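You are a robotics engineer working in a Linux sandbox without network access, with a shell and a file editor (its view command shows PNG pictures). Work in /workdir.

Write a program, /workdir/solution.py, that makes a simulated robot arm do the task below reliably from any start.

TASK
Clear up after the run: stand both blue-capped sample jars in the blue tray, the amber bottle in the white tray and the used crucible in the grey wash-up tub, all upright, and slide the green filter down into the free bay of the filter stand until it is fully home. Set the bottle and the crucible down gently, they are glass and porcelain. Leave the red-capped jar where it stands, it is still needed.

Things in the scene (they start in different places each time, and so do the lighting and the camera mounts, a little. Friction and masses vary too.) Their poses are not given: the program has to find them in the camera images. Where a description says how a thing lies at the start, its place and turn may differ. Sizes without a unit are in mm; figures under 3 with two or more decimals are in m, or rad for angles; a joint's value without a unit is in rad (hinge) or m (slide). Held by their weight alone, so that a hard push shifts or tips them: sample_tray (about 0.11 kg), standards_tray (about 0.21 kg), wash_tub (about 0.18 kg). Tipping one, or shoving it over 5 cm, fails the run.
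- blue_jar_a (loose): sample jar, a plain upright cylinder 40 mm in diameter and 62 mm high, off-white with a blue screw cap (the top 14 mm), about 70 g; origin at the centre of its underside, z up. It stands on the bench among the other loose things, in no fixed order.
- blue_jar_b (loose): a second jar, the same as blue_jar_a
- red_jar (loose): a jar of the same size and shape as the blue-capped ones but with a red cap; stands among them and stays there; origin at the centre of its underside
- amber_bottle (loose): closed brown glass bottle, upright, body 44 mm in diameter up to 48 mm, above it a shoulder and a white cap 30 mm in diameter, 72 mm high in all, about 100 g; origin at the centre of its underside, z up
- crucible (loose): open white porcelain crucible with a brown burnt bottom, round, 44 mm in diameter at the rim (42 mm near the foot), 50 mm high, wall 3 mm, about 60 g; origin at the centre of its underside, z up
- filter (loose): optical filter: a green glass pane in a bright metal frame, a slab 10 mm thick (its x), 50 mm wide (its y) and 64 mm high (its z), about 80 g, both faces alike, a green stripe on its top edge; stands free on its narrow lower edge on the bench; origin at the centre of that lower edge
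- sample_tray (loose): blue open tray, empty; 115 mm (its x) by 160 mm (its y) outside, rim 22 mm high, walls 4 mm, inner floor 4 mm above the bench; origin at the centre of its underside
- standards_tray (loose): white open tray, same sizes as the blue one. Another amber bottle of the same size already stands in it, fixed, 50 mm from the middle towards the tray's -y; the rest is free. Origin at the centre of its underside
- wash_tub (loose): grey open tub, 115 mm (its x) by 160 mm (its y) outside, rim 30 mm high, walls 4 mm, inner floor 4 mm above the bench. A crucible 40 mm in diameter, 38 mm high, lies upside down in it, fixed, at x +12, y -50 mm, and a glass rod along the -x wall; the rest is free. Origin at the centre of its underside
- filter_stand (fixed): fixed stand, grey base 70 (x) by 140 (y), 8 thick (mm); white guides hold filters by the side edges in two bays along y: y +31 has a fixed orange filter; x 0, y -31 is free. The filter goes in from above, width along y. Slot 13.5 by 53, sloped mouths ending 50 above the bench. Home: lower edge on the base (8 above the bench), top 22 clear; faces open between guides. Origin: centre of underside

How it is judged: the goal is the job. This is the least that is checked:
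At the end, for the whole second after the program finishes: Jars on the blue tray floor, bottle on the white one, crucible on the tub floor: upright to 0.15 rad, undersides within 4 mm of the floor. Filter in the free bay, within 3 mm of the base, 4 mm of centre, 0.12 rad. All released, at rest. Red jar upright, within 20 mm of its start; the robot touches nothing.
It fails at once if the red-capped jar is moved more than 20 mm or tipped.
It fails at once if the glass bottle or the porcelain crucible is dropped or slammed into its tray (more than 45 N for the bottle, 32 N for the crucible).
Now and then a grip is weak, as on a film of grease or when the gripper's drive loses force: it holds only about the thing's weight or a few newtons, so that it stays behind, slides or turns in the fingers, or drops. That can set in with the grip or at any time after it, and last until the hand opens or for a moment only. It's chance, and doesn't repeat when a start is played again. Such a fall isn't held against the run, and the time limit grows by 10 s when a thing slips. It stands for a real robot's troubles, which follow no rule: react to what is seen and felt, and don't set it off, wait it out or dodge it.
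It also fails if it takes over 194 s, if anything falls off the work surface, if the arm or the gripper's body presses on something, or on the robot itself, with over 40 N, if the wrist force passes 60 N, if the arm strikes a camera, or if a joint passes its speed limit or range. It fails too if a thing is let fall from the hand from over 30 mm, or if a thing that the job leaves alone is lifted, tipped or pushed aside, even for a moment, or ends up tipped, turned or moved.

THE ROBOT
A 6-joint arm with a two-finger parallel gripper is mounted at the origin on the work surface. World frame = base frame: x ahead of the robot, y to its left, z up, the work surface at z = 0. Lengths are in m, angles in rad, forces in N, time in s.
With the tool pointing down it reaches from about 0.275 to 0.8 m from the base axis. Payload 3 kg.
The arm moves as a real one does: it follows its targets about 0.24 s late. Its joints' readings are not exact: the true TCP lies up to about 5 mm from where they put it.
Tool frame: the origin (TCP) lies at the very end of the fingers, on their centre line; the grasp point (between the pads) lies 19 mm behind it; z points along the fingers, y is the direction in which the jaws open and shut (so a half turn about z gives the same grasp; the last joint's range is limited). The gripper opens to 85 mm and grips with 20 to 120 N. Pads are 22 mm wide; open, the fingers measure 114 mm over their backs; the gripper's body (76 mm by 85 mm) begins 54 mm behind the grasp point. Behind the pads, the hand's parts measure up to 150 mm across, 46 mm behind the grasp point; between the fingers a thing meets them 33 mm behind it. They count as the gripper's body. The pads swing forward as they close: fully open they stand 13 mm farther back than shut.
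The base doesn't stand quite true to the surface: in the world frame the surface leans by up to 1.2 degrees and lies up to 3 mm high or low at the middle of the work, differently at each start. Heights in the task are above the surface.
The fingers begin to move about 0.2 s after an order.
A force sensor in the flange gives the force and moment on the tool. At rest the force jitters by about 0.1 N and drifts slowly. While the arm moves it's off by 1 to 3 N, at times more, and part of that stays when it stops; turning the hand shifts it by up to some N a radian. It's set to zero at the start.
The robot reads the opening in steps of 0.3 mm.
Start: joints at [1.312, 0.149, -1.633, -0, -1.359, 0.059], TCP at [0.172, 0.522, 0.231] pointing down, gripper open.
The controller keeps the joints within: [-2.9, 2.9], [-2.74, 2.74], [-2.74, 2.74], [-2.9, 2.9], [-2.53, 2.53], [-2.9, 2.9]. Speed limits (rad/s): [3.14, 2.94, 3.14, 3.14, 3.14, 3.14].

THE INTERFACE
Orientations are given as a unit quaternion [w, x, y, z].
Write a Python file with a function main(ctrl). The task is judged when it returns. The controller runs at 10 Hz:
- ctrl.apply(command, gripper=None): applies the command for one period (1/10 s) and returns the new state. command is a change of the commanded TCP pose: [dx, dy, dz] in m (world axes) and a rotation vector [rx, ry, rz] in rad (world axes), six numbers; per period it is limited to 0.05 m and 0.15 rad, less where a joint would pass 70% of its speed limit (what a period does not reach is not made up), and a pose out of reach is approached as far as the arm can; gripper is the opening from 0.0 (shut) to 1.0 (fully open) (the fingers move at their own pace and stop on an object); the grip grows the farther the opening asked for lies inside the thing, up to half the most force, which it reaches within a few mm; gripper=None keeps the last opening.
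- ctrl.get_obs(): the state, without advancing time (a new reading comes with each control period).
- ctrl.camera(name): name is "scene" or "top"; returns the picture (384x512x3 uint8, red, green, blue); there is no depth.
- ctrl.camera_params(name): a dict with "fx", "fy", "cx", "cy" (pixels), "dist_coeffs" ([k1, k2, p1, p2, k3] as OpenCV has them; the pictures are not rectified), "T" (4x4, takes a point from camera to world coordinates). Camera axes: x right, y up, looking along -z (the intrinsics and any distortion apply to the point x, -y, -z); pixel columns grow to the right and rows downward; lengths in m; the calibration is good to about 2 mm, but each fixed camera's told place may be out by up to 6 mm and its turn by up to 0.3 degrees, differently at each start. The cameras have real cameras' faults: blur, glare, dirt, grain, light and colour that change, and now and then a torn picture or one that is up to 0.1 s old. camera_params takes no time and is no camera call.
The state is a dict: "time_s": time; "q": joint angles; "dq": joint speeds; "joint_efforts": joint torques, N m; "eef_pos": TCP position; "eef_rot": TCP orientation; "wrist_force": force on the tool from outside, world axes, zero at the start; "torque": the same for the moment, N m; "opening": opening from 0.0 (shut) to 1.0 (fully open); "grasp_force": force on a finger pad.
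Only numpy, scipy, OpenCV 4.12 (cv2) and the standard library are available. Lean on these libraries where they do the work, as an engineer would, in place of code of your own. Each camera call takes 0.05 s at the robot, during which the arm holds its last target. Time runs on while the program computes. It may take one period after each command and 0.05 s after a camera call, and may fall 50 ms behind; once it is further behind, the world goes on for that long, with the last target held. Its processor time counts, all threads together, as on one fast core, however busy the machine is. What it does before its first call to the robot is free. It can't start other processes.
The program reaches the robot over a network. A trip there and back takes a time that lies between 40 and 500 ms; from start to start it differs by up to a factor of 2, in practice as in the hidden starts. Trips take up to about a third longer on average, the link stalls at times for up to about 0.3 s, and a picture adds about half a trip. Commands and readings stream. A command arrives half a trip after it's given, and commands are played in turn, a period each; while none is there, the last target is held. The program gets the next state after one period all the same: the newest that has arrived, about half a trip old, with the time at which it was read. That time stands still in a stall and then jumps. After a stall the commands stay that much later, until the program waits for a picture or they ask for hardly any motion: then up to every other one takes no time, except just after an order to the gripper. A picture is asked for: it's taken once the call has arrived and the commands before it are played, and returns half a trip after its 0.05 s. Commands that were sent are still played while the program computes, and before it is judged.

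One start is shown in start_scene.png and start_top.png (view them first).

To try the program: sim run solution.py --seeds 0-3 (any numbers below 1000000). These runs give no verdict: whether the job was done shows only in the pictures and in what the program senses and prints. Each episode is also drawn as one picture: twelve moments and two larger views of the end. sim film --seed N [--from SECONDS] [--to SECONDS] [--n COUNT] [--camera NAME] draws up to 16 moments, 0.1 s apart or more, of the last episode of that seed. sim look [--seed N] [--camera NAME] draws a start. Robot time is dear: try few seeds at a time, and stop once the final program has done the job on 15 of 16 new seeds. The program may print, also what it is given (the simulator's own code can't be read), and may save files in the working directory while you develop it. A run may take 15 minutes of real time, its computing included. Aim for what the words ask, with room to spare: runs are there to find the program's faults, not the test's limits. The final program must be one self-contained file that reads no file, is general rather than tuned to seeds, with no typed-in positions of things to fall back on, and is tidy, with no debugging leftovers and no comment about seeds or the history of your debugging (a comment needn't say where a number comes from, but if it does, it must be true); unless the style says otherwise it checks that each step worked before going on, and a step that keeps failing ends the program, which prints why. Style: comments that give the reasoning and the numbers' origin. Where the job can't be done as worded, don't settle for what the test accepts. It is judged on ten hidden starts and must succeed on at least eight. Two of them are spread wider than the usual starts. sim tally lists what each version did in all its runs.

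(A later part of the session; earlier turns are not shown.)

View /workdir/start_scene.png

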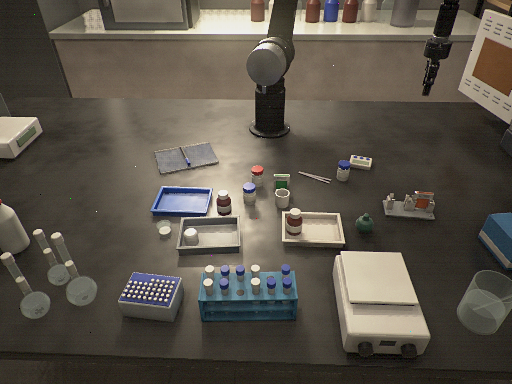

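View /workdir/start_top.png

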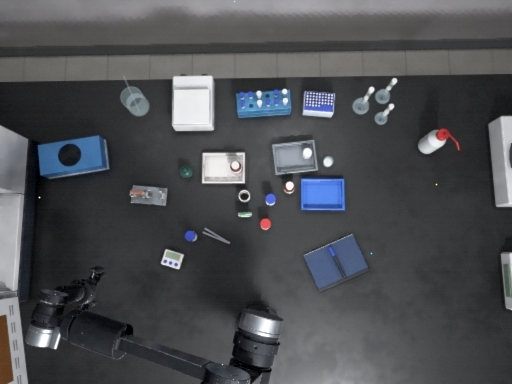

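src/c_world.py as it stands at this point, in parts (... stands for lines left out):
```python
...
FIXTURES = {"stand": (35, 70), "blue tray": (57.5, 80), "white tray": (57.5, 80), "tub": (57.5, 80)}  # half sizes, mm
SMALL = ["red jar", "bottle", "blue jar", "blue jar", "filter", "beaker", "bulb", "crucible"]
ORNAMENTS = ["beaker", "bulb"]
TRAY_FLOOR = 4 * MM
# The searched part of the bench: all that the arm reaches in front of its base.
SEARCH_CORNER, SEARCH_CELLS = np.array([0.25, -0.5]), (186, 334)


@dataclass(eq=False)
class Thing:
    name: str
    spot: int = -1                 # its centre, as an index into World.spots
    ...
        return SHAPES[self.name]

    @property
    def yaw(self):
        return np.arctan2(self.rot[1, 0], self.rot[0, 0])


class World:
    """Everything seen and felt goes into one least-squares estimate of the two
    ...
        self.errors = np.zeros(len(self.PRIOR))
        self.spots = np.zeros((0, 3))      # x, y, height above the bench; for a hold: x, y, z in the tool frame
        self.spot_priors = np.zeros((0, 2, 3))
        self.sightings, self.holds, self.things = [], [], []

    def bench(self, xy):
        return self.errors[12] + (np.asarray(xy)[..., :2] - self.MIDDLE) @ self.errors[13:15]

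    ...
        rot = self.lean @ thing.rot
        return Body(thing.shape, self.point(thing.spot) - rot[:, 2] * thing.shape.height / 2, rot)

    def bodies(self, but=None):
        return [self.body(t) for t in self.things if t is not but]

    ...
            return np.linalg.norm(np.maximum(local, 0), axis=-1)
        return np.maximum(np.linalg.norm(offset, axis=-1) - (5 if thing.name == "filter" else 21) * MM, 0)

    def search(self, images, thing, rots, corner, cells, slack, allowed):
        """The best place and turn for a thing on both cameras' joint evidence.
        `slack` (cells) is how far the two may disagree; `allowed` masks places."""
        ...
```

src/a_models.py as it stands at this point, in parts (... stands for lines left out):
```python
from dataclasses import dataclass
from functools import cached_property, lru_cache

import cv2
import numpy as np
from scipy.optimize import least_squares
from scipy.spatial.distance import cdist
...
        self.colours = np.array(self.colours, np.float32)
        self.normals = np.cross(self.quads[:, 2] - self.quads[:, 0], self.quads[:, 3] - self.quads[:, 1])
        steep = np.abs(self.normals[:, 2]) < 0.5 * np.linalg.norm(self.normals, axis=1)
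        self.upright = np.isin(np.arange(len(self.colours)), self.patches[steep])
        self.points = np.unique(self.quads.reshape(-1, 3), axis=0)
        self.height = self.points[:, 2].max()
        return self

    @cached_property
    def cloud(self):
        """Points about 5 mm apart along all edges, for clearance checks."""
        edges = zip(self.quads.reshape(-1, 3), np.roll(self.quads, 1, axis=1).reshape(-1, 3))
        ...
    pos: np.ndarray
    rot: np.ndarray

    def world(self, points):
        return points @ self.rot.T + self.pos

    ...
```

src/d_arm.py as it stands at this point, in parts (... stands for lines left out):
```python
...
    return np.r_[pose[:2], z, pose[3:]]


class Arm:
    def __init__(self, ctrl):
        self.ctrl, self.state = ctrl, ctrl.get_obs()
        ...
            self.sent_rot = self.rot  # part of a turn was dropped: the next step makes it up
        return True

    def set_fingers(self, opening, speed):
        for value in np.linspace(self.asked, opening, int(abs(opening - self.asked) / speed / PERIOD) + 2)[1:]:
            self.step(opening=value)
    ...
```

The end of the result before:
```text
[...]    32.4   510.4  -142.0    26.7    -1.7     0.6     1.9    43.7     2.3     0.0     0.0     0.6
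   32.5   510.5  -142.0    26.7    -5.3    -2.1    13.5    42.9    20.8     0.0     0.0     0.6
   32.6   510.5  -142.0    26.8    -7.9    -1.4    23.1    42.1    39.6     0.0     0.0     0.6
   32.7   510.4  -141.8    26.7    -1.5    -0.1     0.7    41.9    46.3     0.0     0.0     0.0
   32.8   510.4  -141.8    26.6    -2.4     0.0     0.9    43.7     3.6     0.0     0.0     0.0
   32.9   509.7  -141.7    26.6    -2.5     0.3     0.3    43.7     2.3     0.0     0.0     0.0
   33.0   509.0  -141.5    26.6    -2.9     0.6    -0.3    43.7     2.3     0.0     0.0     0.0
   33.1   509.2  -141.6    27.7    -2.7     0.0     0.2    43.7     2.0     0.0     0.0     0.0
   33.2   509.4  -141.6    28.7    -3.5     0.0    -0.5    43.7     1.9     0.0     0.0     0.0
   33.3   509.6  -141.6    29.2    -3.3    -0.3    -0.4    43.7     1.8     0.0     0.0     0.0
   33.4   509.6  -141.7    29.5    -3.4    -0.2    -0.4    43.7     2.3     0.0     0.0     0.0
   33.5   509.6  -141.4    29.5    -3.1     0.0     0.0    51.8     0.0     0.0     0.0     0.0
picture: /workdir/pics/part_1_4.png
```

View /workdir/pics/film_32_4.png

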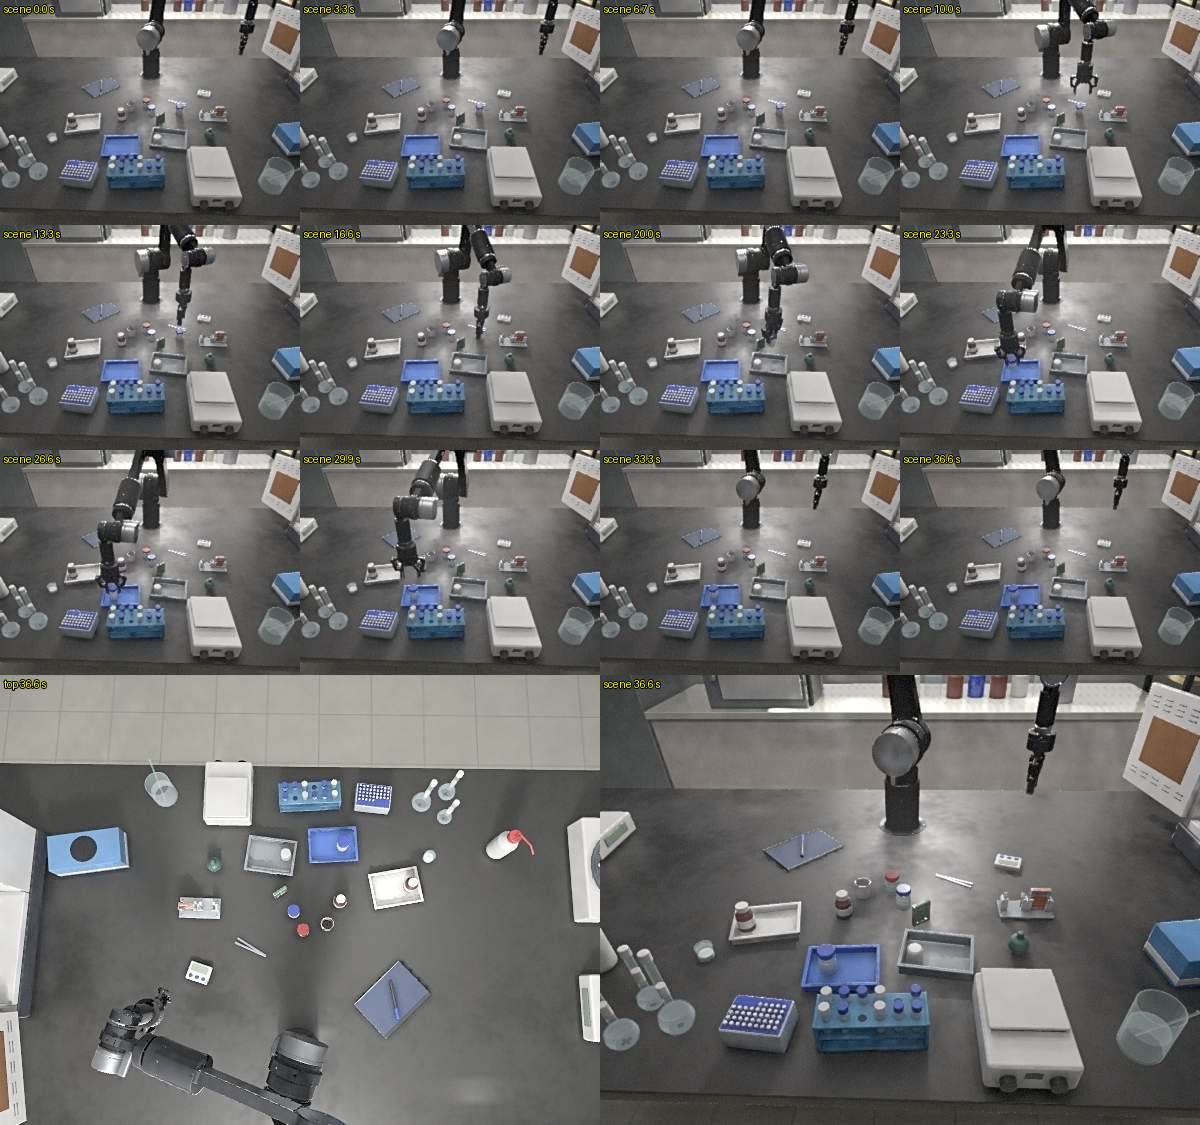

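```bash
cd /workdir; python3 - <<'E'
s=open('src/b_vision.py').read()
a=s.index("    def colours(");b=s.index("def paint(")
s=s[:a]+'''    def colours(self, body):
        """The body's colours as this camera is likely to show them now. Its sides come out
        nearly twice as bright from overhead, and when it lies with them to the lamps."""
        lit = body.shape.sides & (self.overhead or body.rot[2, 2] < 0.5)
        return body.shape.colours * self.exposure * np.where(lit, 1.8, 1.0)[:, None]

    def silhouettes(self, bodies, shape):
        """A mask of the pixels on or right beside these bodies."""
        mask = np.zeros(shape[:2], np.uint8)
        for body in bodies:
            cv2.fillConvexPoly(mask, cv2.convexHull(np.round(self.project(body.world(body.shape.points))).astype(np.int32)), 1)
        return cv2.dilate(mask, np.ones((3, 3), np.uint8)) > 0


'''+s[b:]
a=s.index("def match_map(");b=s.index("@dataclass\nclass Sighting")
s=s[:a]+'''class Grid:
    """Candidate places on a level grid. Pictures are rectified to the height of a body's
    middle, where its look changes slowly enough for one template to serve a whole tile."""
    PAD = 48  # cells; more than half the largest thing

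    def __init__(self, corner, cells):
        self.corner, self.cells = np.asarray(corner), cells
        self.places = self.corner + CELL * np.dstack(np.meshgrid(np.arange(cells[0]), np.arange(cells[1])))

    def rectify(self, camera, image, level):
        x, y = self.corner - self.PAD * CELL
        plane = np.array([[CELL, 0, x], [0, CELL, y], [0, 0, level]]) - np.outer(camera.eye, UP)
        flat = cv2.warpPerspective(image, camera.matrix @ camera.rot.T @ plane, tuple(np.add(self.cells, 2 * self.PAD)),
                                   flags=cv2.INTER_LINEAR | cv2.WARP_INVERSE_MAP, borderMode=cv2.BORDER_REPLICATE)
        return cv2.GaussianBlur(flat, (5, 5), 0.7)

    def templates(self, camera, body, tile):
        """Per tile: its slice of the grid, the body drawn there (RGB and
        coverage), and a function that correlates a rectified picture with a kernel."""
        level, pad = body.centre[2], self.PAD
        palette = np.float32(np.vstack([np.zeros(4), np.insert(camera.colours(body), 3, 1, axis=1)]))
        for i0, j0 in product(range(0, self.cells[0], tile), range(0, self.cells[1], tile)):
            i1, j1 = min(i0 + tile, self.cells[0]), min(j0 + tile, self.cells[1])
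            spot = np.r_[self.corner + CELL * np.array([i0 + i1, j0 + j1]) / 2, level]
            moved = Body(body.shape, body.pos + spot - body.centre, body.rot)

            def to_cells(points):
                rays = points - camera.eye
                return (camera.eye + rays * (level - camera.eye[2]) / rays[..., 2:] - spot)[..., :2] / CELL

            half = np.minimum(np.ceil(np.abs(to_cells(moved.world(body.shape.points))).max(0)).astype(int) + 3, pad)
            size = tuple(2 * half + 1)
            canvas = paint([moved], camera.eye, lambda points: to_cells(points) + half, size, 3)
            drawn = cv2.GaussianBlur(cv2.resize(palette[canvas], size, interpolation=cv2.INTER_AREA), (5, 5), 1.0)
            window = np.s_[j0 + pad - half[1]:j1 + pad + half[1], i0 + pad - half[0]:i1 + pad + half[0]]
            yield np.s_[j0:j1, i0:i1], drawn, lambda flat, kernel: cv2.matchTemplate(flat[window], kernel, cv2.TM_CCORR)

    def likeness(self, camera, image, body, tile):
        """Normalised correlation of the picture with the body standing on bare bench at each place."""
        flat = cv2.transform(self.rectify(camera, image, body.centre[2]), OPPONENT)
        planes, energy = cv2.split(flat), np.square(flat).sum(2)
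        scores = np.zeros(self.cells[::-1], np.float32)
        for part, drawn, slide in self.templates(camera, body, tile):
            mask = cv2.dilate(np.float32(drawn[..., 3] > 0.5), cv2.getStructuringElement(cv2.MORPH_ELLIPSE, (7, 7)))
            area = mask.sum()
            # Brightness is taken relative to its mean, colour relative to the bench just around the outline.
            ring = mask * (drawn[..., 3] < 0.15)
            around = [slide(plane, ring / ring.sum()) for plane in planes[1:]]
            spread = slide(energy, mask) - slide(planes[0], mask) ** 2 / area
            spread += sum(a * (a * area - 2 * slide(plane, mask)) for a, plane in zip(around, planes[1:]))
            for bench in camera.bench_levels:
                template = np.minimum(drawn[..., :3] + bench * (1 - drawn[..., 3:]), FULL) @ OPPONENT.T
                template[..., 0] -= (template[..., 0] * mask).sum() / area
                template *= mask[..., None]
                norm = np.square(template).sum()
                overlap = slide(flat, template) - sum(a * template[..., k].sum() for a, k in zip(around, (1, 2)))
                # The added share of `norm` marks down matches of the right pattern but far too little contrast.
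                score = overlap / np.sqrt(norm * (np.maximum(spread, 0) + 0.15 * norm) + 1e-9)
                scores[part] = np.maximum(scores[part], score)
        return scores

    def gain(self, camera, image, novelty, free, body):
        """How much of the picture's novelty the body would account for at each place: the novelty
        under it, less a share of the misfit of its colours. Only `free` pixels count."""
        level = body.centre[2]
        flat = cv2.transform(self.rectify(camera, image, level), OPPONENT)
        novelty, free = (self.rectify(camera, np.float32(plane), level) for plane in (novelty, free))
        share = 0.35  # light and glare make the usual colours only a rough guide
        unexplained, coloured = free * (novelty - share * np.square(flat).sum(2)), flat * free[..., None]
        gains = np.zeros(self.cells[::-1], np.float32)
        for part, drawn, slide in self.templates(camera, body, 50):
            cover = drawn[..., 3].copy()
            colour = np.minimum(drawn[..., :3] / np.maximum(cover, 0.01)[..., None], FULL) @ OPPONENT.T
            gains[part] = slide(unexplained, cover) + share * (2 * slide(coloured, colour * cover[..., None])
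                                                               - slide(free, np.square(colour).sum(2) * cover))
        return gains


def surroundings(image):
    """The picture with everything up to a jar's size wiped out."""
    return np.float32(cv2.medianBlur(np.uint8(np.clip(image, 0, 1) * 255), 41)) / 255


def novelty_map(image, before, void):
    """Squared colour distance of each pixel from what it showed before (except
    in the `void` mask) or from its surroundings, whichever is nearer."""
    around = surroundings(image)
    changed, different = (np.square(cv2.GaussianBlur(difference, (3, 3), 0.5) @ OPPONENT.T).sum(2)
                          for difference in (image - around - before + surroundings(before), image - around))
    return np.minimum(np.where(void, different, np.minimum(changed, different)), 0.25)


'''+s[b:]
s=s.replace("np.minimum(camera.colours(b.shape), FULL)","np.minimum(camera.colours(b), FULL)")
s=s.replace('''    pixel: np.ndarray
    sigma: float
    angle: float
    angle_sigma: float
    quality: float
''','''    pixel: np.ndarray
    sigma: float = 1e3
    angle: float = 0.0
    angle_sigma: float = 1e3
    quality: float = 0.0     # share of the local contrast that the fit explains
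    gain: float = 0.0        # novelty accounted for, as in Grid.gain
    area: float = 0.0        # pixels of it in view
''').replace("Sighting(camera.project(body.centre), 1e3, 0.0, 1e3, 0.0)","Sighting(camera.project(body.centre))")
s=s.replace("axis=None, steps=6)","axis=None, steps=6, novelty=None)")
a=s.index("    return Sighting(camera.project(body.centre + per")
s=s[:a]+'''    sighting = Sighting(camera.project(body.centre + per_pixel @ state[:2]), np.hypot(sigma[:2].max(), 0.2),
                        quality=quality, area=inside.sum())
    if axis is not None:
        sighting.angle, sighting.angle_sigma = state[2], np.hypot(sigma[2], 0.008)
    if novelty is not None:
        sighting.gain = inside @ (novelty[low[1]:high[1], low[0]:high[0]].ravel() - np.minimum(error ** 2, 0.25))
    return sighting


'''
open('src/b_vision.py','w').write(s)

s=open('src/a_models.py').read()
s=s.replace("self.upright =","self.sides =").replace("import cv2\n","import cv2\n").replace("lru_cache\n\n","lru_cache\nfrom itertools import product\n\n",1)
s=s.replace('''    @cached_property
''','''    def rise(self, rot):
        """Height of the centre when the shape rests, turned by `rot`, on a level surface."""
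        return -((self.points - UP * self.height / 2) @ rot[2]).min()

    @cached_property
''')
s=s.replace('''    def world(self, points):''','''    @classmethod
    def around(cls, shape, centre, rot):
        return cls(shape, centre - rot[:, 2] * shape.height / 2, rot)

    def world(self, points):''')
open('src/a_models.py','w').write(s)

s=open('src/c_world.py').read()
s=s.replace("SEARCH_CORNER, SEARCH_CELLS = np.array([0.25, -0.5]), (186, 334)","""WORK_AREA = Grid((0.25, -0.5), (186, 334))
# Ways to rest, each to be turned about the vertical: upright, on the side (the filter: flat), on the filter's edge.
UPRIGHT, LYING = np.eye(3), turn([0, 1, 0], np.pi / 2)
ON_EDGE = LYING @ turn(UP, np.pi / 2)""")
s=s.replace('''    @property
    def yaw(self):
        return np.arctan2(self.rot[1, 0], self.rot[0, 0])
''','''    @property
    def upright(self):
        return self.rot[2, 2] > 0.5

    @property
    def yaw(self):
        """Of its x axis when upright, otherwise the way its top points."""
        x, y = self.rot[:2, 0 if self.upright else 2]
        return np.arctan2(y, x)
''')
s=s.replace("        self.sightings, self.holds, self.things = [], [], []\n","        self.sightings, self.holds, self.things = [], [], []\n        self.backdrops = []                # per camera: the first picture, and where things to be moved stood in it\n")
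a=s.index("    def put(");b=s.index("    def bodies(")
s=s[:a]+'''    def floor(self, thing, xy):
        """Height above the bench of what a small thing would rest on at xy."""
        for fixture in self.things:
            if thing.name not in FIXTURES and fixture.name in FIXTURES and self.footprint_distance(fixture, xy[:2]) == 0:
                return BAY[2] if fixture.name == "stand" else TRAY_FLOOR
        return 0.0

    def put(self, thing, xy, rot):
        """Record that the thing now rests at about xy."""
        thing.rot = rot
        thing.spot = self.add_spot([*xy[:2], self.floor(thing, xy) + thing.shape.rise(rot)], [30 * MM, 30 * MM, 0.3 * MM])

    def resting(self, thing, xy, rot):
        """The body the thing would be if it rested at xy."""
        height = self.bench(xy) + self.floor(thing, xy) + thing.shape.rise(rot)
        return Body.around(thing.shape, np.r_[xy[:2], height], self.lean @ rot)

    def body(self, thing):
        return Body.around(thing.shape, self.point(thing.spot), self.lean @ thing.rot)

'''+s[b:]
s=s.replace("TRAY_FLOOR = 4 * MM\n","TRAY_FLOOR = 4 * MM\nBAY = np.array([0, -31, 8]) * MM  # the free bay's floor in the stand's frame\n")
a=s.index("    def search(")
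s=s[:a]+'''    def search(self, images, thing):
        """The best unclaimed place and turn for an upright thing on both cameras'
        joint evidence: (score, turn, the place according to each camera)."""
        big = thing.name in FIXTURES
        # Trays and stand lie about square to the bench; the filter may face any way.
        yaws = np.arange(-3, 4) * 0.13 if big else np.arange(10) * np.pi / 10 if thing.name == "filter" else [0.0]
        slack = 3 if big else 1  # cells by which the cameras may disagree; the big things bring them into line
        places, best = WORK_AREA.places, (-1.0,)
        free = np.ones(places.shape[:2], bool)
        for other in self.things:
            free &= self.footprint_distance(other, places) > (30 if big else 16) * MM
        for yaw in yaws:
            body = Body(thing.shape, UP * self.bench(self.MIDDLE), turn(UP, yaw))
            maps = [WORK_AREA.likeness(camera, image, body, (94 if big else 62) * (1 + camera.overhead))
                    for camera, image in zip(self.cameras, images)]
            # An overexposed camera has less to say.
            joint = np.average([cv2.dilate(m, np.ones((2 * slack + 1,) * 2)) for m in maps], axis=0,
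                               weights=[1 / camera.exposure for camera in self.cameras])
            row, col = np.unravel_index(np.argmax(cv2.GaussianBlur(joint, (5, 5), 1) * free), joint.shape)
            if joint[row, col] > best[0]:
                window = np.s_[max(row - slack - 1, 0):row + slack + 2, max(col - slack - 1, 0):col + slack + 2]
                best = (joint[row, col], body.rot, [places[window].reshape(-1, 2)[m[window].argmax()] for m in maps])
        return best

    def sight(self, thing, body, camera, image, novelty=None, extra=()):
        turns = thing.name in FIXTURES or thing.name == "filter" or body.rot[2, 2] < 0.5
        return refine(camera, image, body, self.bodies(but=thing) + list(extra), UP if turns else None, novelty=novelty)

    def record(self, thing, sightings):
        """Take in one sighting of the thing per camera."""
        for camera, seen in zip(self.cameras, sightings):
            if thing.name in FIXTURES and thing.name != "stand":
                seen.sigma *= 2  # wide things are only roughly a single point
            self.add_sighting(camera, thing.spot, seen)
        angle = np.average([s.angle for s in sightings], weights=[s.angle_sigma ** -2 for s in sightings])
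        thing.rot = turn(UP, angle) @ thing.rot

    def survey(self, images):
        """Find everything, the most distinct things first. They bring the two
        cameras into line and rule out ground for those that follow."""
        views = list(zip(self.cameras, images))
        for name in [*FIXTURES, *SMALL]:
            thing = Thing(name)
            score, rot, places = self.search(images, thing)
            if score < 0.3:
                if name in ORNAMENTS:
                    continue
                raise Failure(f"cannot find the {name} in the pictures")
            self.put(thing, np.mean(places, 0), rot)
            self.things.append(thing)
            if name not in ORNAMENTS:  # those need only be kept clear of
                self.record(thing, [self.sight(thing, self.resting(thing, xy, rot), *view) for xy, view in zip(places, views)])
            if name in ("tub", "bottle", SMALL[-1]):
                self.solve()
        # Now that all neighbours are known, measure everything afresh.
        self.sightings = []
        for thing in self.things:
            if thing.name not in ORNAMENTS:
                self.record(thing, [self.sight(thing, self.body(thing), *view) for view in views])
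        self.solve()
        movable = [self.body(t) for t in self.things if t.name in SMALL and t.name not in ORNAMENTS]
        self.backdrops = [(image, camera.silhouettes(movable, image.shape)) for camera, image in views]

    def views(self, images):
        """(camera, picture, novelty) for pictures taken with the arm out of the way."""
        return [(camera, image, novelty_map(image, *backdrop))
                for camera, image, backdrop in zip(self.cameras, images, self.backdrops)]

    def refind(self, thing, views, xy, radius):
        """Look within `radius` of xy for a thing that may have fallen or rolled, upright
        or not, on the bench or in a tray. Returns whether it was found."""
        grid = Grid(xy[:2] - radius, 2 * (int(2 * radius / CELL),))
        others = [t for t in self.things if t is not thing and t.name not in FIXTURES]
        free = [~camera.silhouettes([self.body(t) for t in others], image.shape) for camera, image, _ in views]
        room = np.all([self.footprint_distance(t, grid.places) > 6 * MM for t in others], axis=0)
        circle = np.arange(16) * np.pi / 8
        ways = ([(UPRIGHT, circle[:8]), (LYING, circle), (ON_EDGE, circle)] if thing.name == "filter"
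                else [(UPRIGHT, [0.0]), (LYING, circle)])
        shortlist = []
        for way, yaws in ways:
            found = []
            for yaw in yaws:
                body = self.resting(thing, xy, turn(UP, yaw) @ way)
                gains = sum(cv2.dilate(grid.gain(*view, mask, body), np.ones((2, 2))) for view, mask in zip(views, free))
                cell = np.unravel_index(np.argmax(np.where(room, gains, -np.inf)), gains.shape)
                found.append((gains[cell], grid.places[cell] - CELL / 2, yaw))
            gain, place, yaw = max(found, key=lambda entry: entry[0])
            shortlist.append((gain, place, turn(UP, yaw) @ way))
            if way is not UPRIGHT:  # the two ends can look much alike, so the fine fit decides
                gain, place, yaw = min(found, key=lambda entry: abs(wrap(entry[2] - yaw - np.pi)))
                shortlist.append((gain, place, turn(UP, yaw) @ way))
        results = []
        for gain, place, rot in shortlist:
            sightings = [self.sight(thing, self.resting(thing, place, rot), *view) for view in views]
            results.append((gain + sum(s.gain for s in sightings), place, rot, sightings))
        print("DBG refind", thing.name, [(round(float(g[0]), 1), round(float(r[0] - g[0]), 1), (r[1] - xy[:2]).round(3).tolist()) for g, r in zip(shortlist, results)])
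        _, place, rot, sightings = max(results, key=lambda entry: entry[0])
        if not self.convincing(sightings):
            return False
        self.put(thing, place, rot)
        self.record(thing, sightings)
        self.solve()
        return True

    @staticmethod
    def convincing(sightings):
        print("DBG   conv", [(round(float(s.gain / max(s.area, 1)), 3), round(float(s.quality), 2)) for s in sightings])
        return sum(s.gain for s in sightings) > 0.008 * sum(s.area for s in sightings)

    def still_there(self, thing, views):
        """Whether the pictures show the thing as and where it is believed to be."""
        body = self.body(thing)
        sightings = [self.sight(thing, body, *view) for view in views]
        misses = [np.linalg.norm(seen.pixel - camera.project(body.centre)) for seen, camera in zip(sightings, self.cameras)]
        print("DBG still", thing.name, np.round(misses, 1))
        return self.convincing(sightings) and misses[0] < 1.5


'''
open('src/c_world.py','w').write(s)
E
cat > src/e_task.py <<'E'
# -------------------------------------------------------------------- task

@dataclass
class Recipe:
    home: str
    width: float    # between the pads
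    depth: float    # of the fingertips above the thing's underside
    lead: float     # for the last of the way down; see Arm.creep


# Depths put the pads on the upper part, above the centre of mass, and keep the top under the
# palm (52 mm behind the fingertips). The filter's leaves the fingertips above the guides when home.
RECIPES = {
    "blue jar": Recipe("blue tray", 40 * MM, 26 * MM, 2.0 * MM),
    "bottle": Recipe("white tray", 43.7 * MM, 27 * MM, 1.9 * MM),
    "crucible": Recipe("tub", 43.7 * MM, 23 * MM, 1.5 * MM),
    "filter": Recipe("stand", 10 * MM, 43 * MM, 1.5 * MM),
}
MOUTH = 42 * MM          # the guides' tops above the bay's floor
TRAVEL_HEIGHT = 0.11     # of the empty fingertips; the tallest thing reaches 76 mm
RELEASE_GAP = 14 * MM
REACH = 0.8              # beyond this the bench holds equipment that is not surveyed
FIRM = 45                # N; a sound grip reads about 60
SQUEEZE_SWING = 1.5 * MM  # how far the pads carry a thing forward as the grip tightens


@dataclass
class Plan:
    gap: float           # to the nearest other thing
    pose: np.ndarray
    opening: float
    width: float


@dataclass
class Grip:
    """How a thing sits in the hand."""
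    hold: int            # its centre in the hand frame, as an index into World.spots
    rot: np.ndarray      # its turn in the hand frame
    width: float

    @property
    def upright_pitch(self):
        return -np.arctan2(self.rot[0, 2], self.rot[2, 2])


class Planner:
    """Chooses hand poses and routes from the world model."""

    def __init__(self, world, arm):
        self.world, self.arm = world, arm

    def pose(self, tcp, yaw, pitch=0.0):
        """The pose to command for a true TCP, with yaw and pitch relative to the bench."""
        world = self.world
        return np.r_[tcp - world.arm_error(tcp), yaw, pitch, world.errors[14], -world.errors[13]]

    def nearest_pose(self, tcp, yaw, pitch=0.0):
        """Of the two ways round that give the same grasp, the nearer one that joint 6 allows."""
        azimuth = np.arctan2(tcp[1], tcp[0])
        ways = [(yaw + k * np.pi, pitch * (-1) ** k) for k in range(-3, 4) if abs(yaw + k * np.pi - azimuth) < 2.0]
        return self.pose(tcp, *min(ways, key=lambda way: abs(way[0] - self.arm.pose[3])))

    def holding(self, thing, grip, foot, yaw, pitch):
        """The pose at which the held thing rests on the point `foot`."""
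        pose = self.pose(foot, yaw, pitch)
        rot = hand_rot(pose)
        pose[:3] += self.world.lean[:, 2] * thing.shape.rise(self.world.lean.T @ rot @ grip.rot)
        pose[:3] -= rot @ self.world.spots[grip.hold]
        return pose

    @staticmethod
    def reachable(pose):
        """The wrist, about 0.3 m up the hand, must stay within the ring it covers with the tool pointing down."""
        wrist = pose[:3] + 0.3 * hand_rot(pose)[:, 2]
        return 0.29 < np.linalg.norm(wrist[:2]) < 0.79

    def obstacles(self, but, near, radius):
        points = np.vstack([b.world(b.shape.cloud) for b in self.world.bodies(but)])
        raised_enough = points[:, 2] - self.world.bench(points) > 12 * MM  # not the trays' floors
        return points[raised_enough & (np.linalg.norm(points[:, :2] - near[:2], axis=1) < radius)]

    @staticmethod
    def clearance(points, obstacles):
        """The least gap while `points` come straight down among the obstacles."""
        points = points[points[:, 2] < 0.13]
        gap = REACH - points[:, 0].max()
        if len(obstacles):
            above = np.maximum(points[:, 2:] - obstacles[:, 2], 0)
            gap = min(gap, np.sqrt((cdist(points[:, :2], obstacles[:, :2], "sqeuclidean") + above ** 2).min()))
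        return gap

    def hand_clearance(self, pose, opening, obstacles):
        cloud = hand_shape(round(opening / MM)).cloud[::2]
        return self.clearance(cloud @ hand_rot(pose).T + pose[:3] + self.world.arm_error(pose[:3]), obstacles)

    def widest(self, pose, width, obstacles):
        """Open so that the fingers are about as far from the thing as from its neighbours."""
        openings = [min(width + spare, FULL_OPENING) for spare in (26 * MM, 18 * MM, 11 * MM)]
        plans = (Plan(min(self.hand_clearance(pose, opening, obstacles), (opening - width) / 2), pose, opening, width)
                 for opening in openings)
        best = next(plans)
        return best if best.gap > 9 * MM else max([best, *plans], key=lambda plan: plan.gap)

    def grasp(self, thing):
        return self.grasp_upright(thing) if thing.upright else self.grasp_fallen(thing)

    def grasp_upright(self, thing):
        recipe = RECIPES[thing.name]
        tcp = self.world.body(thing).world(UP * recipe.depth)
        obstacles = self.obstacles(thing, tcp, 0.11)
        yaws = [thing.yaw + np.pi / 2] if thing.name == "filter" else np.arange(12) * np.pi / 12
        plans = [self.widest(self.nearest_pose(tcp, yaw), recipe.width, obstacles) for yaw in yaws]
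        # The cameras know x least well, and the jaws forgive most in their own direction.
        return max(plans, key=lambda plan: plan.gap + 2 * MM * abs(np.sin(plan.pose[3]))
                   - 0.5 * MM * abs(plan.pose[3] - self.arm.pose[3]))

    def grasp_fallen(self, thing):
        """With the hand leaning 45 degrees towards the thing's top, a quarter turn stands it up.
        Where there is no room or reach for that, take it from straight above, across or
        by its ends, to lay it somewhere better."""
        body, rise = self.world.body(thing), thing.shape.rise(thing.rot)
        flat = rise < 10 * MM
        width = 50 * MM if flat else RECIPES[thing.name].width
        obstacles = self.obstacles(thing, body.centre, 0.2)
        axis = body.rot[:, 2]
        # The pads' middle goes on the axis; a flat filter is lower than that, and the pads' corners must do.
        tcp = body.centre + 3 * MM * axis - (-2 * MM * UP if flat else 12 * MM * (axis + UP) / np.sqrt(2))
        leaning = self.widest(self.nearest_pose(tcp, thing.yaw, np.pi / 4), width, obstacles)
        if self.reachable(leaning.pose) and leaning.gap > 4.5 * MM:
            return leaning
        tcp = body.centre - UP * (6 * MM if flat else 11 * MM)
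        plans = [self.widest(self.nearest_pose(tcp, thing.yaw), width, obstacles),
                 self.widest(self.nearest_pose(tcp, thing.yaw + np.pi / 2), thing.shape.height, obstacles)]
        return max(plans + [leaning] * self.reachable(leaning.pose), key=lambda plan: plan.gap)

    def best_place(self, thing, grip, feet, pitch, yaw_cost):
        """The roomiest resting pose for hand and thing; `feet` are (point, cost) pairs."""
        spots = []
        for foot, cost in feet:
            distance = np.linalg.norm(self.obstacles(thing, foot, 0.1)[:, :2] - foot[:2], axis=1)
            spots.append((min(distance.min(initial=1) - 22 * MM, 16 * MM) - cost, foot))
        options = []
        for room, foot in sorted(spots, key=lambda spot: -spot[0])[:3]:
            obstacles = self.obstacles(thing, foot, 0.2 if abs(pitch) > 0.3 else 0.11)
            for yaw in np.arctan2(foot[1], foot[0]) + np.linspace(-2, 2, 13):
                pose = self.holding(thing, grip, foot, yaw, pitch)
                gap = min(self.hand_clearance(pose, min(grip.width + RELEASE_GAP, FULL_OPENING), obstacles), 12 * MM)
                cost = yaw_cost(yaw) + 0.3 * MM * abs(yaw - self.arm.pose[3]) + (not self.reachable(pose))
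                options.append((room + gap - cost, pose))
        return max(options, key=lambda option: option[0])[1]

    def place_in_tray(self, thing, grip):
        tray = self.world.find(RECIPES[thing.name].home)
        frame = self.world.body(tray)
        # The first jar leaves room for the second. The jaws take turns along and across
        # the tray, as each release tells the camera's error in the jaws' direction.
        first_jar = thing.name == "blue jar" and not any(self.is_home(t) for t in self.world.things
                                                         if t.name == thing.name and t is not thing)
        wanted_y = -32 * MM if first_jar else 32 * MM
        wanted_yaw = tray.yaw + (0 if first_jar or thing.name == "bottle" else np.pi / 2)
        feet = [(frame.world(np.array([x, y, TRAY_FLOOR])), 0.1 * np.hypot(x, y - wanted_y))
                for x, y in product(np.array([0, -12, 12]) * MM, np.array([-44, -32, -16, 0, 16, 32, 44]) * MM)]
        return self.best_place(thing, grip, feet, grip.upright_pitch,
                               lambda yaw: 3 * MM * abs(wrap(yaw - wanted_yaw, np.pi)))

    def place_on_bench(self, thing, grip, pitch):
        """A bare spot in the middle of the arm's reach. What is laid there points
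        sideways to the arm, so that the hand can lean along it."""
        world, top = self.world, self.world.cameras[1]
        image, void = world.backdrops[1]
        # Flat odds and ends are not in the world model, but they show in the first picture.
        clutter = (np.abs(image - surroundings(image)).max(2) > 0.2) & ~void
        clutter = cv2.blur(np.float32(clutter), (19, 19)) > 0.03
        feet = []
        for radius, azimuth in product(np.linspace(0.42, 0.62, 6), np.linspace(-0.7, 0.7, 19)):
            foot = radius * heading(azimuth)
            foot[2] = world.bench(foot)
            room = min(world.footprint_distance(t, foot[:2]) for t in world.things if t is not thing)
            col, row = np.round(top.project(foot)).astype(int)
            feet.append((foot, 0.03 * np.linalg.norm(foot - self.arm.tcp) + max(0.09 - room, 0) + 0.05 * clutter[row, col]))
        feet = sorted(feet, key=lambda entry: entry[1])[:6]
        azimuth = np.arctan2(feet[0][0][1], feet[0][0][0])
        top_yaw = np.arctan2(grip.rot[1, 2], grip.rot[0, 2])
        return self.best_place(thing, grip, feet, pitch, lambda yaw: 8 * MM * abs(np.cos(yaw + top_yaw - azimuth)))

    def seated(self, thing, grip):
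        """The pose that has the filter, as it sits in the hand, fully home."""
        stand = self.world.find("stand")
        foot = self.world.body(stand).world(BAY)
        return self.holding(thing, grip, foot, self.nearest_pose(foot, stand.yaw + np.pi / 2)[3], grip.upright_pitch)

    def is_home(self, thing):
        home = self.world.find(RECIPES[thing.name].home)
        offset = ((self.world.spots[thing.spot] - self.world.spots[home.spot]) @ home.rot)[:2]
        if thing.name == "filter":
            return thing.upright and np.linalg.norm(offset - BAY[:2]) < 6 * MM
        return thing.upright and (np.abs(offset) < np.array([38, 60]) * MM).all()

    def route(self, thing, grip, goal):
        """Three poses (above the start, on the way, above the goal) for a low route that keeps
        away from the other things, and from the red jar above all, in case this one falls."""
        world, start = self.world, self.arm.pose
        outline = Body.around(thing.shape, world.spots[grip.hold], grip.rot).world(thing.shape.points)
        hang = -min((outline @ turn([0, 1, 0], pitch)[2]).min() for pitch in (start[4], 0, goal[4]))
        points = self.obstacles(thing, start, 2.0)[::3]
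        heights = points[:, 2] - world.bench(points)
        red = world.spots[world.find("red jar").spot, :2]
        middle, run = (start[:2] + goal[:2]) / 2, goal[:2] - start[:2]
        side = np.array([-run[1], run[0]]) / max(np.linalg.norm(run), MM)
        routes = []
        for along, aside in [(0, 0), *product((-0.3, 0, 0.3), (-0.16, -0.08, 0.08, 0.16))]:
            via = middle + along * run + aside * side
            if aside and not 0.34 < np.linalg.norm(via) < 0.7:
                continue
            track = np.vstack([np.linspace(start[:2], via, 25), np.linspace(via, goal[:2], 25)])
            distance = cdist(track, points[:, :2]).min(0)
            # With the arm's lag, the thing sweeps 48 mm to each side and may have slid 22 mm lower.
            # The hand's knuckles sweep 90 mm, from 45 mm above the fingertips.
            height = max(heights[distance < 48 * MM].max(initial=13 * MM) + 22 * MM + hang,
                         heights[distance < 90 * MM].max(initial=0) - 10 * MM)
            length = np.linalg.norm(np.diff(track, axis=0), axis=1).sum()
            danger = max(0.1 - np.linalg.norm(track - red, axis=1).min(), 0)
            routes.append((length + 3 * height + 6 * danger, height, via, np.linalg.norm(via - start[:2]) / max(length, MM)))
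        _, height, via, share = min(routes, key=lambda route: route[0])
        via = np.r_[via, (start + share * (goal - start))[2:]]
        return [raised(pose, world.bench(pose) + height) for pose in (start, via, goal)]


class Job:
    def __init__(self, ctrl):
        self.ctrl = ctrl
        self.scene, self.top = Camera(ctrl.camera_params("scene")), Camera(ctrl.camera_params("top"))
        self.world, self.arm = World([self.scene, self.top]), Arm(ctrl)
        self.planner = Planner(self.world, self.arm)

    def say(self, text):
        print(f"{self.arm.state['time_s']:6.1f} s  {text}")

    def picture(self, camera, count=3):
        return camera.develop([self.ctrl.camera("top" if camera is self.top else "scene") for _ in range(count)])

    def hand_body(self):
        tcp = self.arm.tcp
        return Body(hand_shape(round(self.arm.opening / MM)), tcp + self.world.arm_error(tcp), self.arm.rot)

    # ---- with an empty hand

    def rise(self):
        """Straight up, slowly at first: the arm swerves a few mm when it sets off briskly."""
        arm = self.arm
        clear = self.world.bench(arm.pose) + TRAVEL_HEIGHT + 20 * MM
        if arm.pose[2] < clear - 25 * MM:
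            arm.move(raised(arm.pose, arm.pose[2] + 8 * MM), speed=0.04)
            arm.move(raised(arm.pose, clear), speed=0.2)
        if abs(arm.pose[4]) > 0.3:
            arm.move(level(arm.pose))

    def go_over(self, pose, opening):
        self.rise()
        above = raised(pose, self.world.bench(pose) + TRAVEL_HEIGHT)
        self.arm.move(level(above), opening=opening)
        self.arm.reach(above)

    def stand_back(self, xy):
        """Swing the arm to the side, clear of both cameras' view of the bench, and look."""
        arm = self.arm
        self.rise()
        azimuth = np.arctan2(arm.pose[1], arm.pose[0])
        side = 1.25 * np.sign(azimuth if xy is None or abs(xy[1]) < 0.25 else -xy[1])
        vias = [self.planner.nearest_pose(0.42 * heading(a) + 0.2 * UP, arm.pose[3] - azimuth + a)
                for a in np.linspace(azimuth, side, int(abs(side - azimuth) / 0.7) + 2)[1:]]
        for via in vias:
            via[3] = arm.pose[3] - azimuth + np.arctan2(via[1], via[0])
        arm.move(*vias)
        arm.settle()
        images = [self.picture(camera) for camera in self.world.cameras]
        DUMP(self, None, xy, images)
        return self.world.views(images)

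    def sight_hand(self, plan):
        """Before the first grasp, see where the scene camera puts the hand; it
        shows best with the jaws across the line of sight."""
        world = self.world
        self.go_over(self.planner.nearest_pose(plan.pose[:3], 0.0), plan.opening)
        image, hand = self.picture(self.scene), self.hand_body()
        starts = [Body(hand.shape, hand.pos + UP * dz, hand.rot) for dz in (-6 * MM, 6 * MM)]
        seen = max((refine(self.scene, image, start, world.bodies(), steps=8) for start in starts),
                   key=lambda sighting: sighting.quality)
        spot = world.add_spot(hand.centre, 3 * [30 * MM])
        hold = world.add_spot(UP * hand.shape.height / 2, [0.7 * MM, 0.7 * MM, 2 * MM])
        world.add_sighting(self.scene, spot, seen)
        world.add_hold(spot, hold, self.arm.tcp, self.arm.rot, 3 * [0.5 * MM])
        world.solve()
        self.say(f"DBG hand {seen.pixel - self.scene.project(hand.centre)} q {seen.quality:.2f}")

    def descend_to(self, thing, plan):
        """Bring the open fingers down around the thing; False if they meet something."""
        arm, pose = self.arm, plan.pose
        self.go_over(pose, plan.opening)
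        body = self.world.body(thing)
        top = body.world(thing.shape.points)[:, 2].max()
        arm.move(raised(pose, min(top + 15 * MM, arm.pose[2])), speed=0.15)
        if thing.shape.rise(thing.rot) > 10 * MM:
            return arm.move(pose, speed=0.06 if plan.gap > 6 * MM else 0.02, guard=10) and arm.settle(guard=10)
        # A flat filter offers 10 mm to hold by: feel for the bench, then leave room for the closing pads.
        arm.settle()
        if not arm.touch_down(pose[2] - 12 * MM, lambda z: 2.5 * MM) or arm.tcp[2] > pose[2] + 6 * MM:
            return False
        arm.reach(raised(arm.pose, arm.tcp[2] + 3.5 * MM))
        return True

    def grasp(self, thing, plan):
        """Take the thing and lift it just clear. Returns the grip, or None with the hand open."""
        arm, world = self.arm, self.world
        if not self.descend_to(thing, plan):
            self.say(f"the fingers met something on the way down to the {thing.name}")
            return None
        low = arm.pose
        for _ in range(3):
            # Close slowly, easing the thing to the middle, and only lightly until it is off the
            # bench: under full load the pads swing forward and would press it down with 30 N.
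            arm.set_fingers(plan.width - 0.8 * MM, speed=0.05)
            arm.wait(4)
            tcp, hand, body = arm.tcp, self.hand_body(), world.body(thing)
            f0 = arm.state['grasp_force']
            arm.move(raised(low, low[2] + 7 * MM), speed=0.02)
            arm.step(opening=max(plan.width - 9 * MM, 0))
            arm.wait(2)
            arm.await_fingers()
            self.say(f"DBG grip {arm.opening / MM:.1f} mm {f0:.0f}/{arm.state['grasp_force']:.0f} N peak {np.max(arm.forces[-22:], 0)[2] - arm.forces[-23][2]:.0f}")
            fits = abs(arm.opening - plan.width + 1.5 * MM) < 3.5 * MM
            if fits and arm.state["grasp_force"] > FIRM:
                arm.holding = True
                centre = body.centre - hand.rot[:, 2] * SQUEEZE_SWING
                hold = world.add_spot((centre - hand.pos) @ hand.rot * [1, 0, 1], [10 * MM, 0.3 * MM, 10 * MM])
                # Closing pushes the thing along the jaws' direction, so that says nothing of where it stood.
                world.add_hold(thing.spot, hold, tcp + hand.rot[:, 2] * SQUEEZE_SWING, hand.rot, [0.7 * MM, 1.0, 0.9 * MM])
                return Grip(hold, hand.rot.T @ body.rot, plan.width)
            self.say(f"poor grip on the {thing.name}: {arm.opening / MM:.0f} mm, {arm.state['grasp_force']:.0f} N")
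            arm.touch_down(low[2], lambda z: 1.5 * MM)
            self.open_hand(min(plan.opening, plan.width + RELEASE_GAP))
            if not fits:
                break
            arm.reach(low)
        return None

    def open_hand(self, opening):
        self.arm.holding = False
        self.arm.step(opening=min(opening, FULL_OPENING))
        self.arm.await_fingers()

    # ---- with a thing in the hand

    def carry(self, thing, grip, goal):
        """To a stop above `goal`, and no lower than it. A leaning hand is set straight for the way."""
        arm = self.arm
        start, via, end = self.planner.route(thing, grip, goal)
        end[2] = max(end[2], goal[2])
        arm.move(start, speed=0.1)
        if abs(start[4]) > 0.3:
            arm.move(level(start))
        arm.move(level(via), level(end), speed=0.2)
        arm.reach(end)

    def set_down(self, thing, grip, pose):
        """Carry the thing to `pose`, lower it by feel and let go. Returns whether it touched
        where it was due to, still firmly held."""
        arm, world, recipe = self.arm, self.world, RECIPES[thing.name]
        # Had it slid in the fingers it could hang up to 24 mm lower, so the care starts that high.
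        above = raised(pose, pose[2] + 24 * MM)
        self.carry(thing, grip, above)
        arm.move(above, speed=0.1)
        arm.settle()
        early = 3.2 * MM if thing.name == "blue jar" else recipe.lead
        felt = arm.touch_down(pose[2] - 6 * MM, lambda z: early if z > pose[2] + 8 * MM else recipe.lead)
        tcp, hand = arm.tcp, self.hand_body()
        sound = felt and abs(tcp[2] - pose[2]) < 4.5 * MM and arm.state["grasp_force"] > FIRM
        self.say(f"DBG touch {felt} {(tcp[2] - pose[2]) / MM:.1f} mm grip {arm.opening / MM:.1f} {arm.state['grasp_force']:.0f}")
        self.open_hand(grip.width + RELEASE_GAP)
        self.say(f"DBG peak {np.max(arm.forces[-10:], 0)[2] - arm.forces[-1][2]:.0f}")
        world.put(thing, hand.world(world.spots[grip.hold]), world.lean.T @ hand_rot(pose) @ grip.rot)
        if sound:
            world.add_hold(thing.spot, grip.hold, tcp, hand.rot, [1.0 * MM, 0.5 * MM, 0.6 * MM])
        self.rise()
        return sound

    def confirm(self, thing):
        """Whether the scene camera shows the thing where the hand has just left it. As the
        hand knows that place well, the sighting also calibrates the camera."""
        world = self.world
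        self.arm.wait(3)
        body, image = world.body(thing), self.picture(self.scene)
        seen = world.sight(thing, body, self.scene, image, novelty_map(image, *world.backdrops[0]))
        miss = np.linalg.norm(seen.pixel - self.scene.project(body.centre))
        self.say(f"DBG confirm {seen.pixel - self.scene.project(body.centre)} sig {seen.sigma:.2f} q {seen.quality:.2f} gain {seen.gain / max(seen.area, 1):.3f}")
        if miss > (1.2 if thing.name == "filter" and self.planner.is_home(thing) else 3.5) or not world.convincing([seen]):
            return False
        world.add_sighting(self.scene, thing.spot, seen)
        world.solve()
        return True

    def sight_held_filter(self, thing, grip):
        """See how the filter hangs, face on to the scene camera and just above the stand."""
        world, arm = self.world, self.arm
        image, hand = self.picture(self.scene, 4), self.hand_body()
        centre, axis = hand.world(world.spots[grip.hold]), hand.rot[:, 1]
        expected, others = self.scene.project(centre), world.bodies(but=thing) + [hand]
        fits = []
        for slid, turned in ((0, 0), (9 * MM, 0), (0, -0.25), (0, 0.25), (9 * MM, -0.25), (9 * MM, 0.25)):
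            swing = turn(axis, turned)
            start = Body.around(thing.shape, hand.pos + swing @ (centre - hand.pos) - UP * slid, swing @ hand.rot @ grip.rot)
            seen = refine(self.scene, image, start, others, axis, steps=8)
            fits.append((seen, turned + seen.angle))
            if len(fits) == 1 and abs(seen.angle) < 0.04 and np.linalg.norm(seen.pixel - expected) < 1.0:
                break
        seen, angle = max(fits, key=lambda fit: fit[0].quality)
        self.say(f"DBG held {seen.pixel - expected} ang {angle:.3f} sig {seen.sigma:.2f} {[(round(float(f[0].quality), 2), round(float(f[1]), 2)) for f in fits]}")
        if abs(angle) > 0.05 or np.linalg.norm(seen.pixel - expected) > 1.5:
            self.say("the filter has moved in the fingers")
            grip.hold = world.add_spot(world.spots[grip.hold], [20 * MM, 0.3 * MM, 20 * MM])
            grip.rot = turn([0, 1, 0], angle) @ grip.rot
        spot = world.add_spot(centre - UP * world.bench(centre), 3 * [30 * MM])
        world.add_sighting(self.scene, spot, seen)
        world.add_hold(spot, grip.hold, arm.tcp, arm.rot, 3 * [0.3 * MM])
        world.solve()

    def slide_in(self, home):
        """Lower the filter, giving way sideways to the sloped mouths and the
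        guides. Returns how far above `home` it came to a stop."""
        arm = self.arm
        rest, stuck, lowest = arm.resting_force, 0, np.inf
        for _ in range(250):
            force, height = arm.force - rest, arm.tcp[2] - home[2]
            pose = arm.pose.copy()
            sideways = np.linalg.norm(force[:2])
            if sideways > 1.2:  # below that it is the sensor's own noise
                pose[:2] += force[:2] / sideways * min(0.08 * MM * (sideways - 0.7), 0.4 * MM)
            if force[2] < 5:
                in_guides = 8 * MM < height < MOUTH - 12 * MM
                pose[2] = arm.creep(home[2] - 5 * MM, (3.2 if in_guides else 2.0) * MM)
            elif force[2] > 12:
                pose[2] += 0.2 * MM
            arm.step(pose)
            stuck, lowest = (0, height) if height < lowest - 0.4 * MM else (stuck + 1, lowest)
            if (height < 4 * MM and force[2] > 5 and stuck >= 2) or height < -4.3 * MM or stuck > 20:
                break
        self.say(f"DBG slide h {height / MM:.1f} f {force} moved {(arm.pose - home)[:2] / MM} grip {arm.state['grasp_force']:.0f}")
        return height

    def insert(self, thing, grip):
        arm, world, stand = self.arm, self.world, self.world.find("stand")
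        home = self.planner.seated(thing, grip)
        viewing = home[2] + MOUTH + 28 * MM
        self.carry(thing, grip, raised(home, viewing))
        # If the mouths do not catch it, try beside the estimate, first along x where that is weakest.
        for shift in [(0, 0), (4, 0), (-4, 0), (0, 4), (0, -4)]:
            arm.move(raised(arm.pose, viewing), speed=0.08)
            arm.settle()
            self.sight_held_filter(thing, grip)
            home = self.planner.seated(thing, grip)
            home[:2] += stand.rot[:2, :2] @ shift * MM
            arm.move(raised(home, arm.pose[2]), raised(home, home[2] + MOUTH + 6 * MM), speed=0.06)
            arm.settle()
            height = self.slide_in(home)
            # This deep it is well inside the guides, and stopped by the base if it has slid in the fingers.
            if height < MOUTH / 2:
                break
            self.say(f"the filter stopped {height / MM:.0f} mm short of home")
        else:
            raise Failure("the filter will not go into the bay")
        arm.step(raised(arm.pose, arm.tcp[2]))
        self.open_hand(grip.width + RELEASE_GAP)
        world.put(thing, world.body(stand).world(BAY), stand.rot)
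        self.rise()
        return True

    # ---- the whole job

    def move_on(self, thing, plan, grip):
        """Take a held thing home or, if it is held the wrong way for that, one stage nearer."""
        leaning = abs(plan.pose[4]) > 0.3
        if not thing.upright and (thing.name == "filter" or not leaning):
            pose = self.planner.place_on_bench(thing, grip, grip.upright_pitch if leaning else 0.0)
            return self.set_down(thing, grip, pose)
        if thing.name == "filter":
            return self.insert(thing, grip)
        return self.set_down(thing, grip, self.planner.place_in_tray(thing, grip))

    def look_for(self, thing, xy, views=None):
        views = views or self.stand_back(xy)
        if not any(self.world.refind(thing, views, xy, radius) for radius in (0.14, 0.3)):
            raise Failure(f"cannot find the {thing.name} again")
        self.say(f"the {thing.name} is {'upright' if thing.upright else 'lying'} at {self.world.spots[thing.spot, :2].round(3)}")

    def put_away(self, thing):
        for _ in range(6):
            plan = self.planner.grasp(thing)
            self.say(f"DBG plan {thing.name} gap {plan.gap / MM:.0f} pose {plan.pose[:5]} w {plan.width}")
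            try:
                grip = self.grasp(thing, plan)
                as_planned = grip is not None and self.move_on(thing, plan, grip) and self.confirm(thing)
            except Slip:
                self.say(f"the {thing.name} slipped out of the fingers")
                self.open_hand(plan.width + RELEASE_GAP)
                as_planned = False
            if not as_planned:
                self.look_for(thing, self.arm.tcp)
            if self.planner.is_home(thing):
                self.say(f"the {thing.name} is put away")
                return
        raise Failure(f"six tries have not put the {thing.name} away")

    def next_of(self, waiting):
        """Things with room around them first, which makes room for the rest, and near ones
        before far ones. The filter goes last, when the calibration is at its best."""
        def priority(thing):
            distance = np.linalg.norm(self.world.point(thing.spot) - self.arm.pose[:3])
            return min(self.planner.grasp(thing).gap, 8 * MM) - 8 * MM * (thing.name == "filter") - 0.002 * distance

        return max(waiting, key=priority) if len(waiting) > 1 else waiting[0]

    def run(self):
        world = self.world
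        world.survey([self.picture(camera, 5) for camera in world.cameras])
        things = [t for t in world.things if t.name in RECIPES]
        self.sight_hand(self.planner.grasp(self.next_of(things)))
        HOOK(self, things)
        for _ in range(3):
            while waiting := [t for t in things if not self.planner.is_home(t)]:
                self.put_away(self.next_of(waiting))
            # Something put away early may have been knocked since.
            views = self.stand_back(None)
            for thing in things:
                if not world.still_there(thing, views):
                    self.look_for(thing, world.point(thing.spot), views)
            if all(self.planner.is_home(t) for t in things):
                self.say("everything is put away")
                return
        raise Failure("things keep leaving their places")


def main(ctrl):
    cv2.setNumThreads(1)
    try:
        Job(ctrl).run()
    except Failure as failure:
        print("Stopped:", failure)
E
python3 - <<'E'
s=open('/workdir/src/d_arm.py').read()
s=s.replace('''class Arm:''','''def level(pose):
    return np.r_[pose[:4], 0.0, pose[5:]]


class Arm:''')
s=s.replace('''    def set_fingers(''','''    def reach(self, pose):
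        """Move and come to rest; once more if part of the way was dropped."""
        for _ in range(2):
            if np.abs(pose - self.pose).max() > 1e-6:
                self.move(pose, speed=0.1)
            self.settle()
            if np.linalg.norm(self.tcp - pose[:3]) < 2.5 * MM and np.abs(self.rot - hand_rot(pose)).max() < 0.02:
                break

    def wait(self, periods):
        for _ in range(periods):
            self.step()

    def set_fingers(''')
open('/workdir/src/d_arm.py','w').write(s)
open('/workdir/src/z_dev.py','a').write('''
def HOOK(job, things): pass
''')
E
cat > src/z_tip.py <<'E'
def HOOK(job, things):
    """development only: lay things down so that the recovery can be tried"""
    w, arm, pl = job.world, job.arm, job.planner
    for name, where in TIP:
        t = next(x for x in things if x.name == name and x.upright and not pl.is_home(x))
        try:
            g = job.grasp(t, pl.grasp(t))
            if g is None: continue
            pose = pl.place_in_tray(t, g) if where == 'tray' else pl.place_on_bench(t, g, 0.0)
            foot = pose[:3].copy(); foot[2] = w.bench(foot) + w.floor(t, foot)
            if where == 'tray': foot = w.body(w.find(RECIPES[name].home)).world(np.array([0, .02, .004]))
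            yaw = np.arctan2(foot[1], foot[0]) + YAW
            pose = pl.holding(t, g, foot + UP * .004, yaw, 0.0 if name == 'filter' else 0.85)
            if name == 'filter':
                pose[6] += 0.3 * np.sin(yaw); pose[5] += 0.3 * np.cos(yaw)
            job.carry(t, g, raised(pose, pose[2] + .02)); arm.reach(pose); job.open_hand(.07); job.rise()
            p = arm.pose.copy(); p[5:] = 0; arm.move(p, speed=.1) if name != 'filter' else [arm.step(arm.pose + (p - arm.pose) / k) for k in (4, 3, 2, 1)]
        except Slip: job.open_hand(.07)
        job.look_for(t, arm.tcp)
    things[:] = [t for t in things if not t.upright]
E
bash mk.sh; (cat dev.py src/z_tip.py; echo "TIP=[('blue jar','tray'),('filter','bench')];YAW=1.3") > tip.py;  sim run tip.py --seeds 1
```

```text
seed 1: stopped at 50.78 s: the program stopped with an error, or used up its computing time (50.78 s, 6.15 s of it while the program computed)
  peaks (forces smoothed over 0.04 s; joint_speed as a share of its limit): {'wrist_N': 4.44, 'joint_speed': 0.35}
  printed:
    Traceback (most recent call last):
      File "/workdir/tip.py", line 1495, in main
        try: _main(_Spy(ctrl))
             ~~~~~^^^^^^^^^^^^
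      File "/workdir/tip.py", line 1468, in main
        Job(ctrl).run()
        ~~~~~~~~~~~~~^^
      File "/workdir/tip.py", line 1453, in run
        self.put_away(self.next_of(waiting))
                      ~~~~~~~~~~~~^^^^^^^^^
      File "/workdir/tip.py", line 1443, in next_of
        return max(waiting, key=priority) if len(waiting) > 1 else waiting[0]
               ~~~^^^^^^^^^^^^^^^^^^^^^^^
      File "/workdir/tip.py", line 1441, in priority
        return min(self.planner.grasp(thing).gap, 8 * MM) - 8 * MM * (thing.name == "filter") - 0.002 * distance
                   ~~~~~~~~~~~~~~~~~~^^^^^^^
      File "/workdir/tip.py", line 1028, in grasp
        return self.grasp_upright(thing) if thing.upright else self.grasp_fallen(thing)
                                                               ~~~~~~~~~~~~~~~~~^^^^^^^
      File "/workdir/tip.py", line 1057, in grasp_fallen
        return max(plans + [leaning] * self.reachable(leaning.pose), key=lambda plan: plan.gap)
                           ~~~~~~~~~~^~~~~~~~~~~~~~~~~~~~~~~~~~~~~~
    TypeError: can't multiply sequence by non-int of type 'numpy.bool'
    id 214438_17857
      10.1 s  DBG hand [ 0.23 -0.33] q 0.51
      17.7 s  DBG grip 38.3 mm 11/60 N peak 5
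    DBG refind blue jar [(56.8, 62.3, [0.024, 0.014]), (96.7, 80.7, [0.021, 0.02]), (92.7, 78.5, [0.015, 0.008])]
    DBG   conv [(0.118, 0.61), (0.166, 0.9)]
      32.4 s  the blue jar is lying at [ 0.73 -0.01]
      40.8 s  DBG grip 8.6 mm 19/61 N peak 2
    DBG refind filter [(40.4, 23.8, [0.017, 0.003]), (94.1, 51.3, [0.003, 0.003]), (93.3, 42.1, [0.003, 0.003]), (54.4, 21.2, [0.023, 0.009]), (49.7, 22.0, [0.023, 0.009])]
    DBG   conv [(0.085, 0.76), (0.138, 0.95)]
      49.6 s  the filter is lying at [ 0.38 -0.19]
seed 1 drawn, picture: /workdir/pics/film_33_1.png
1 run
```

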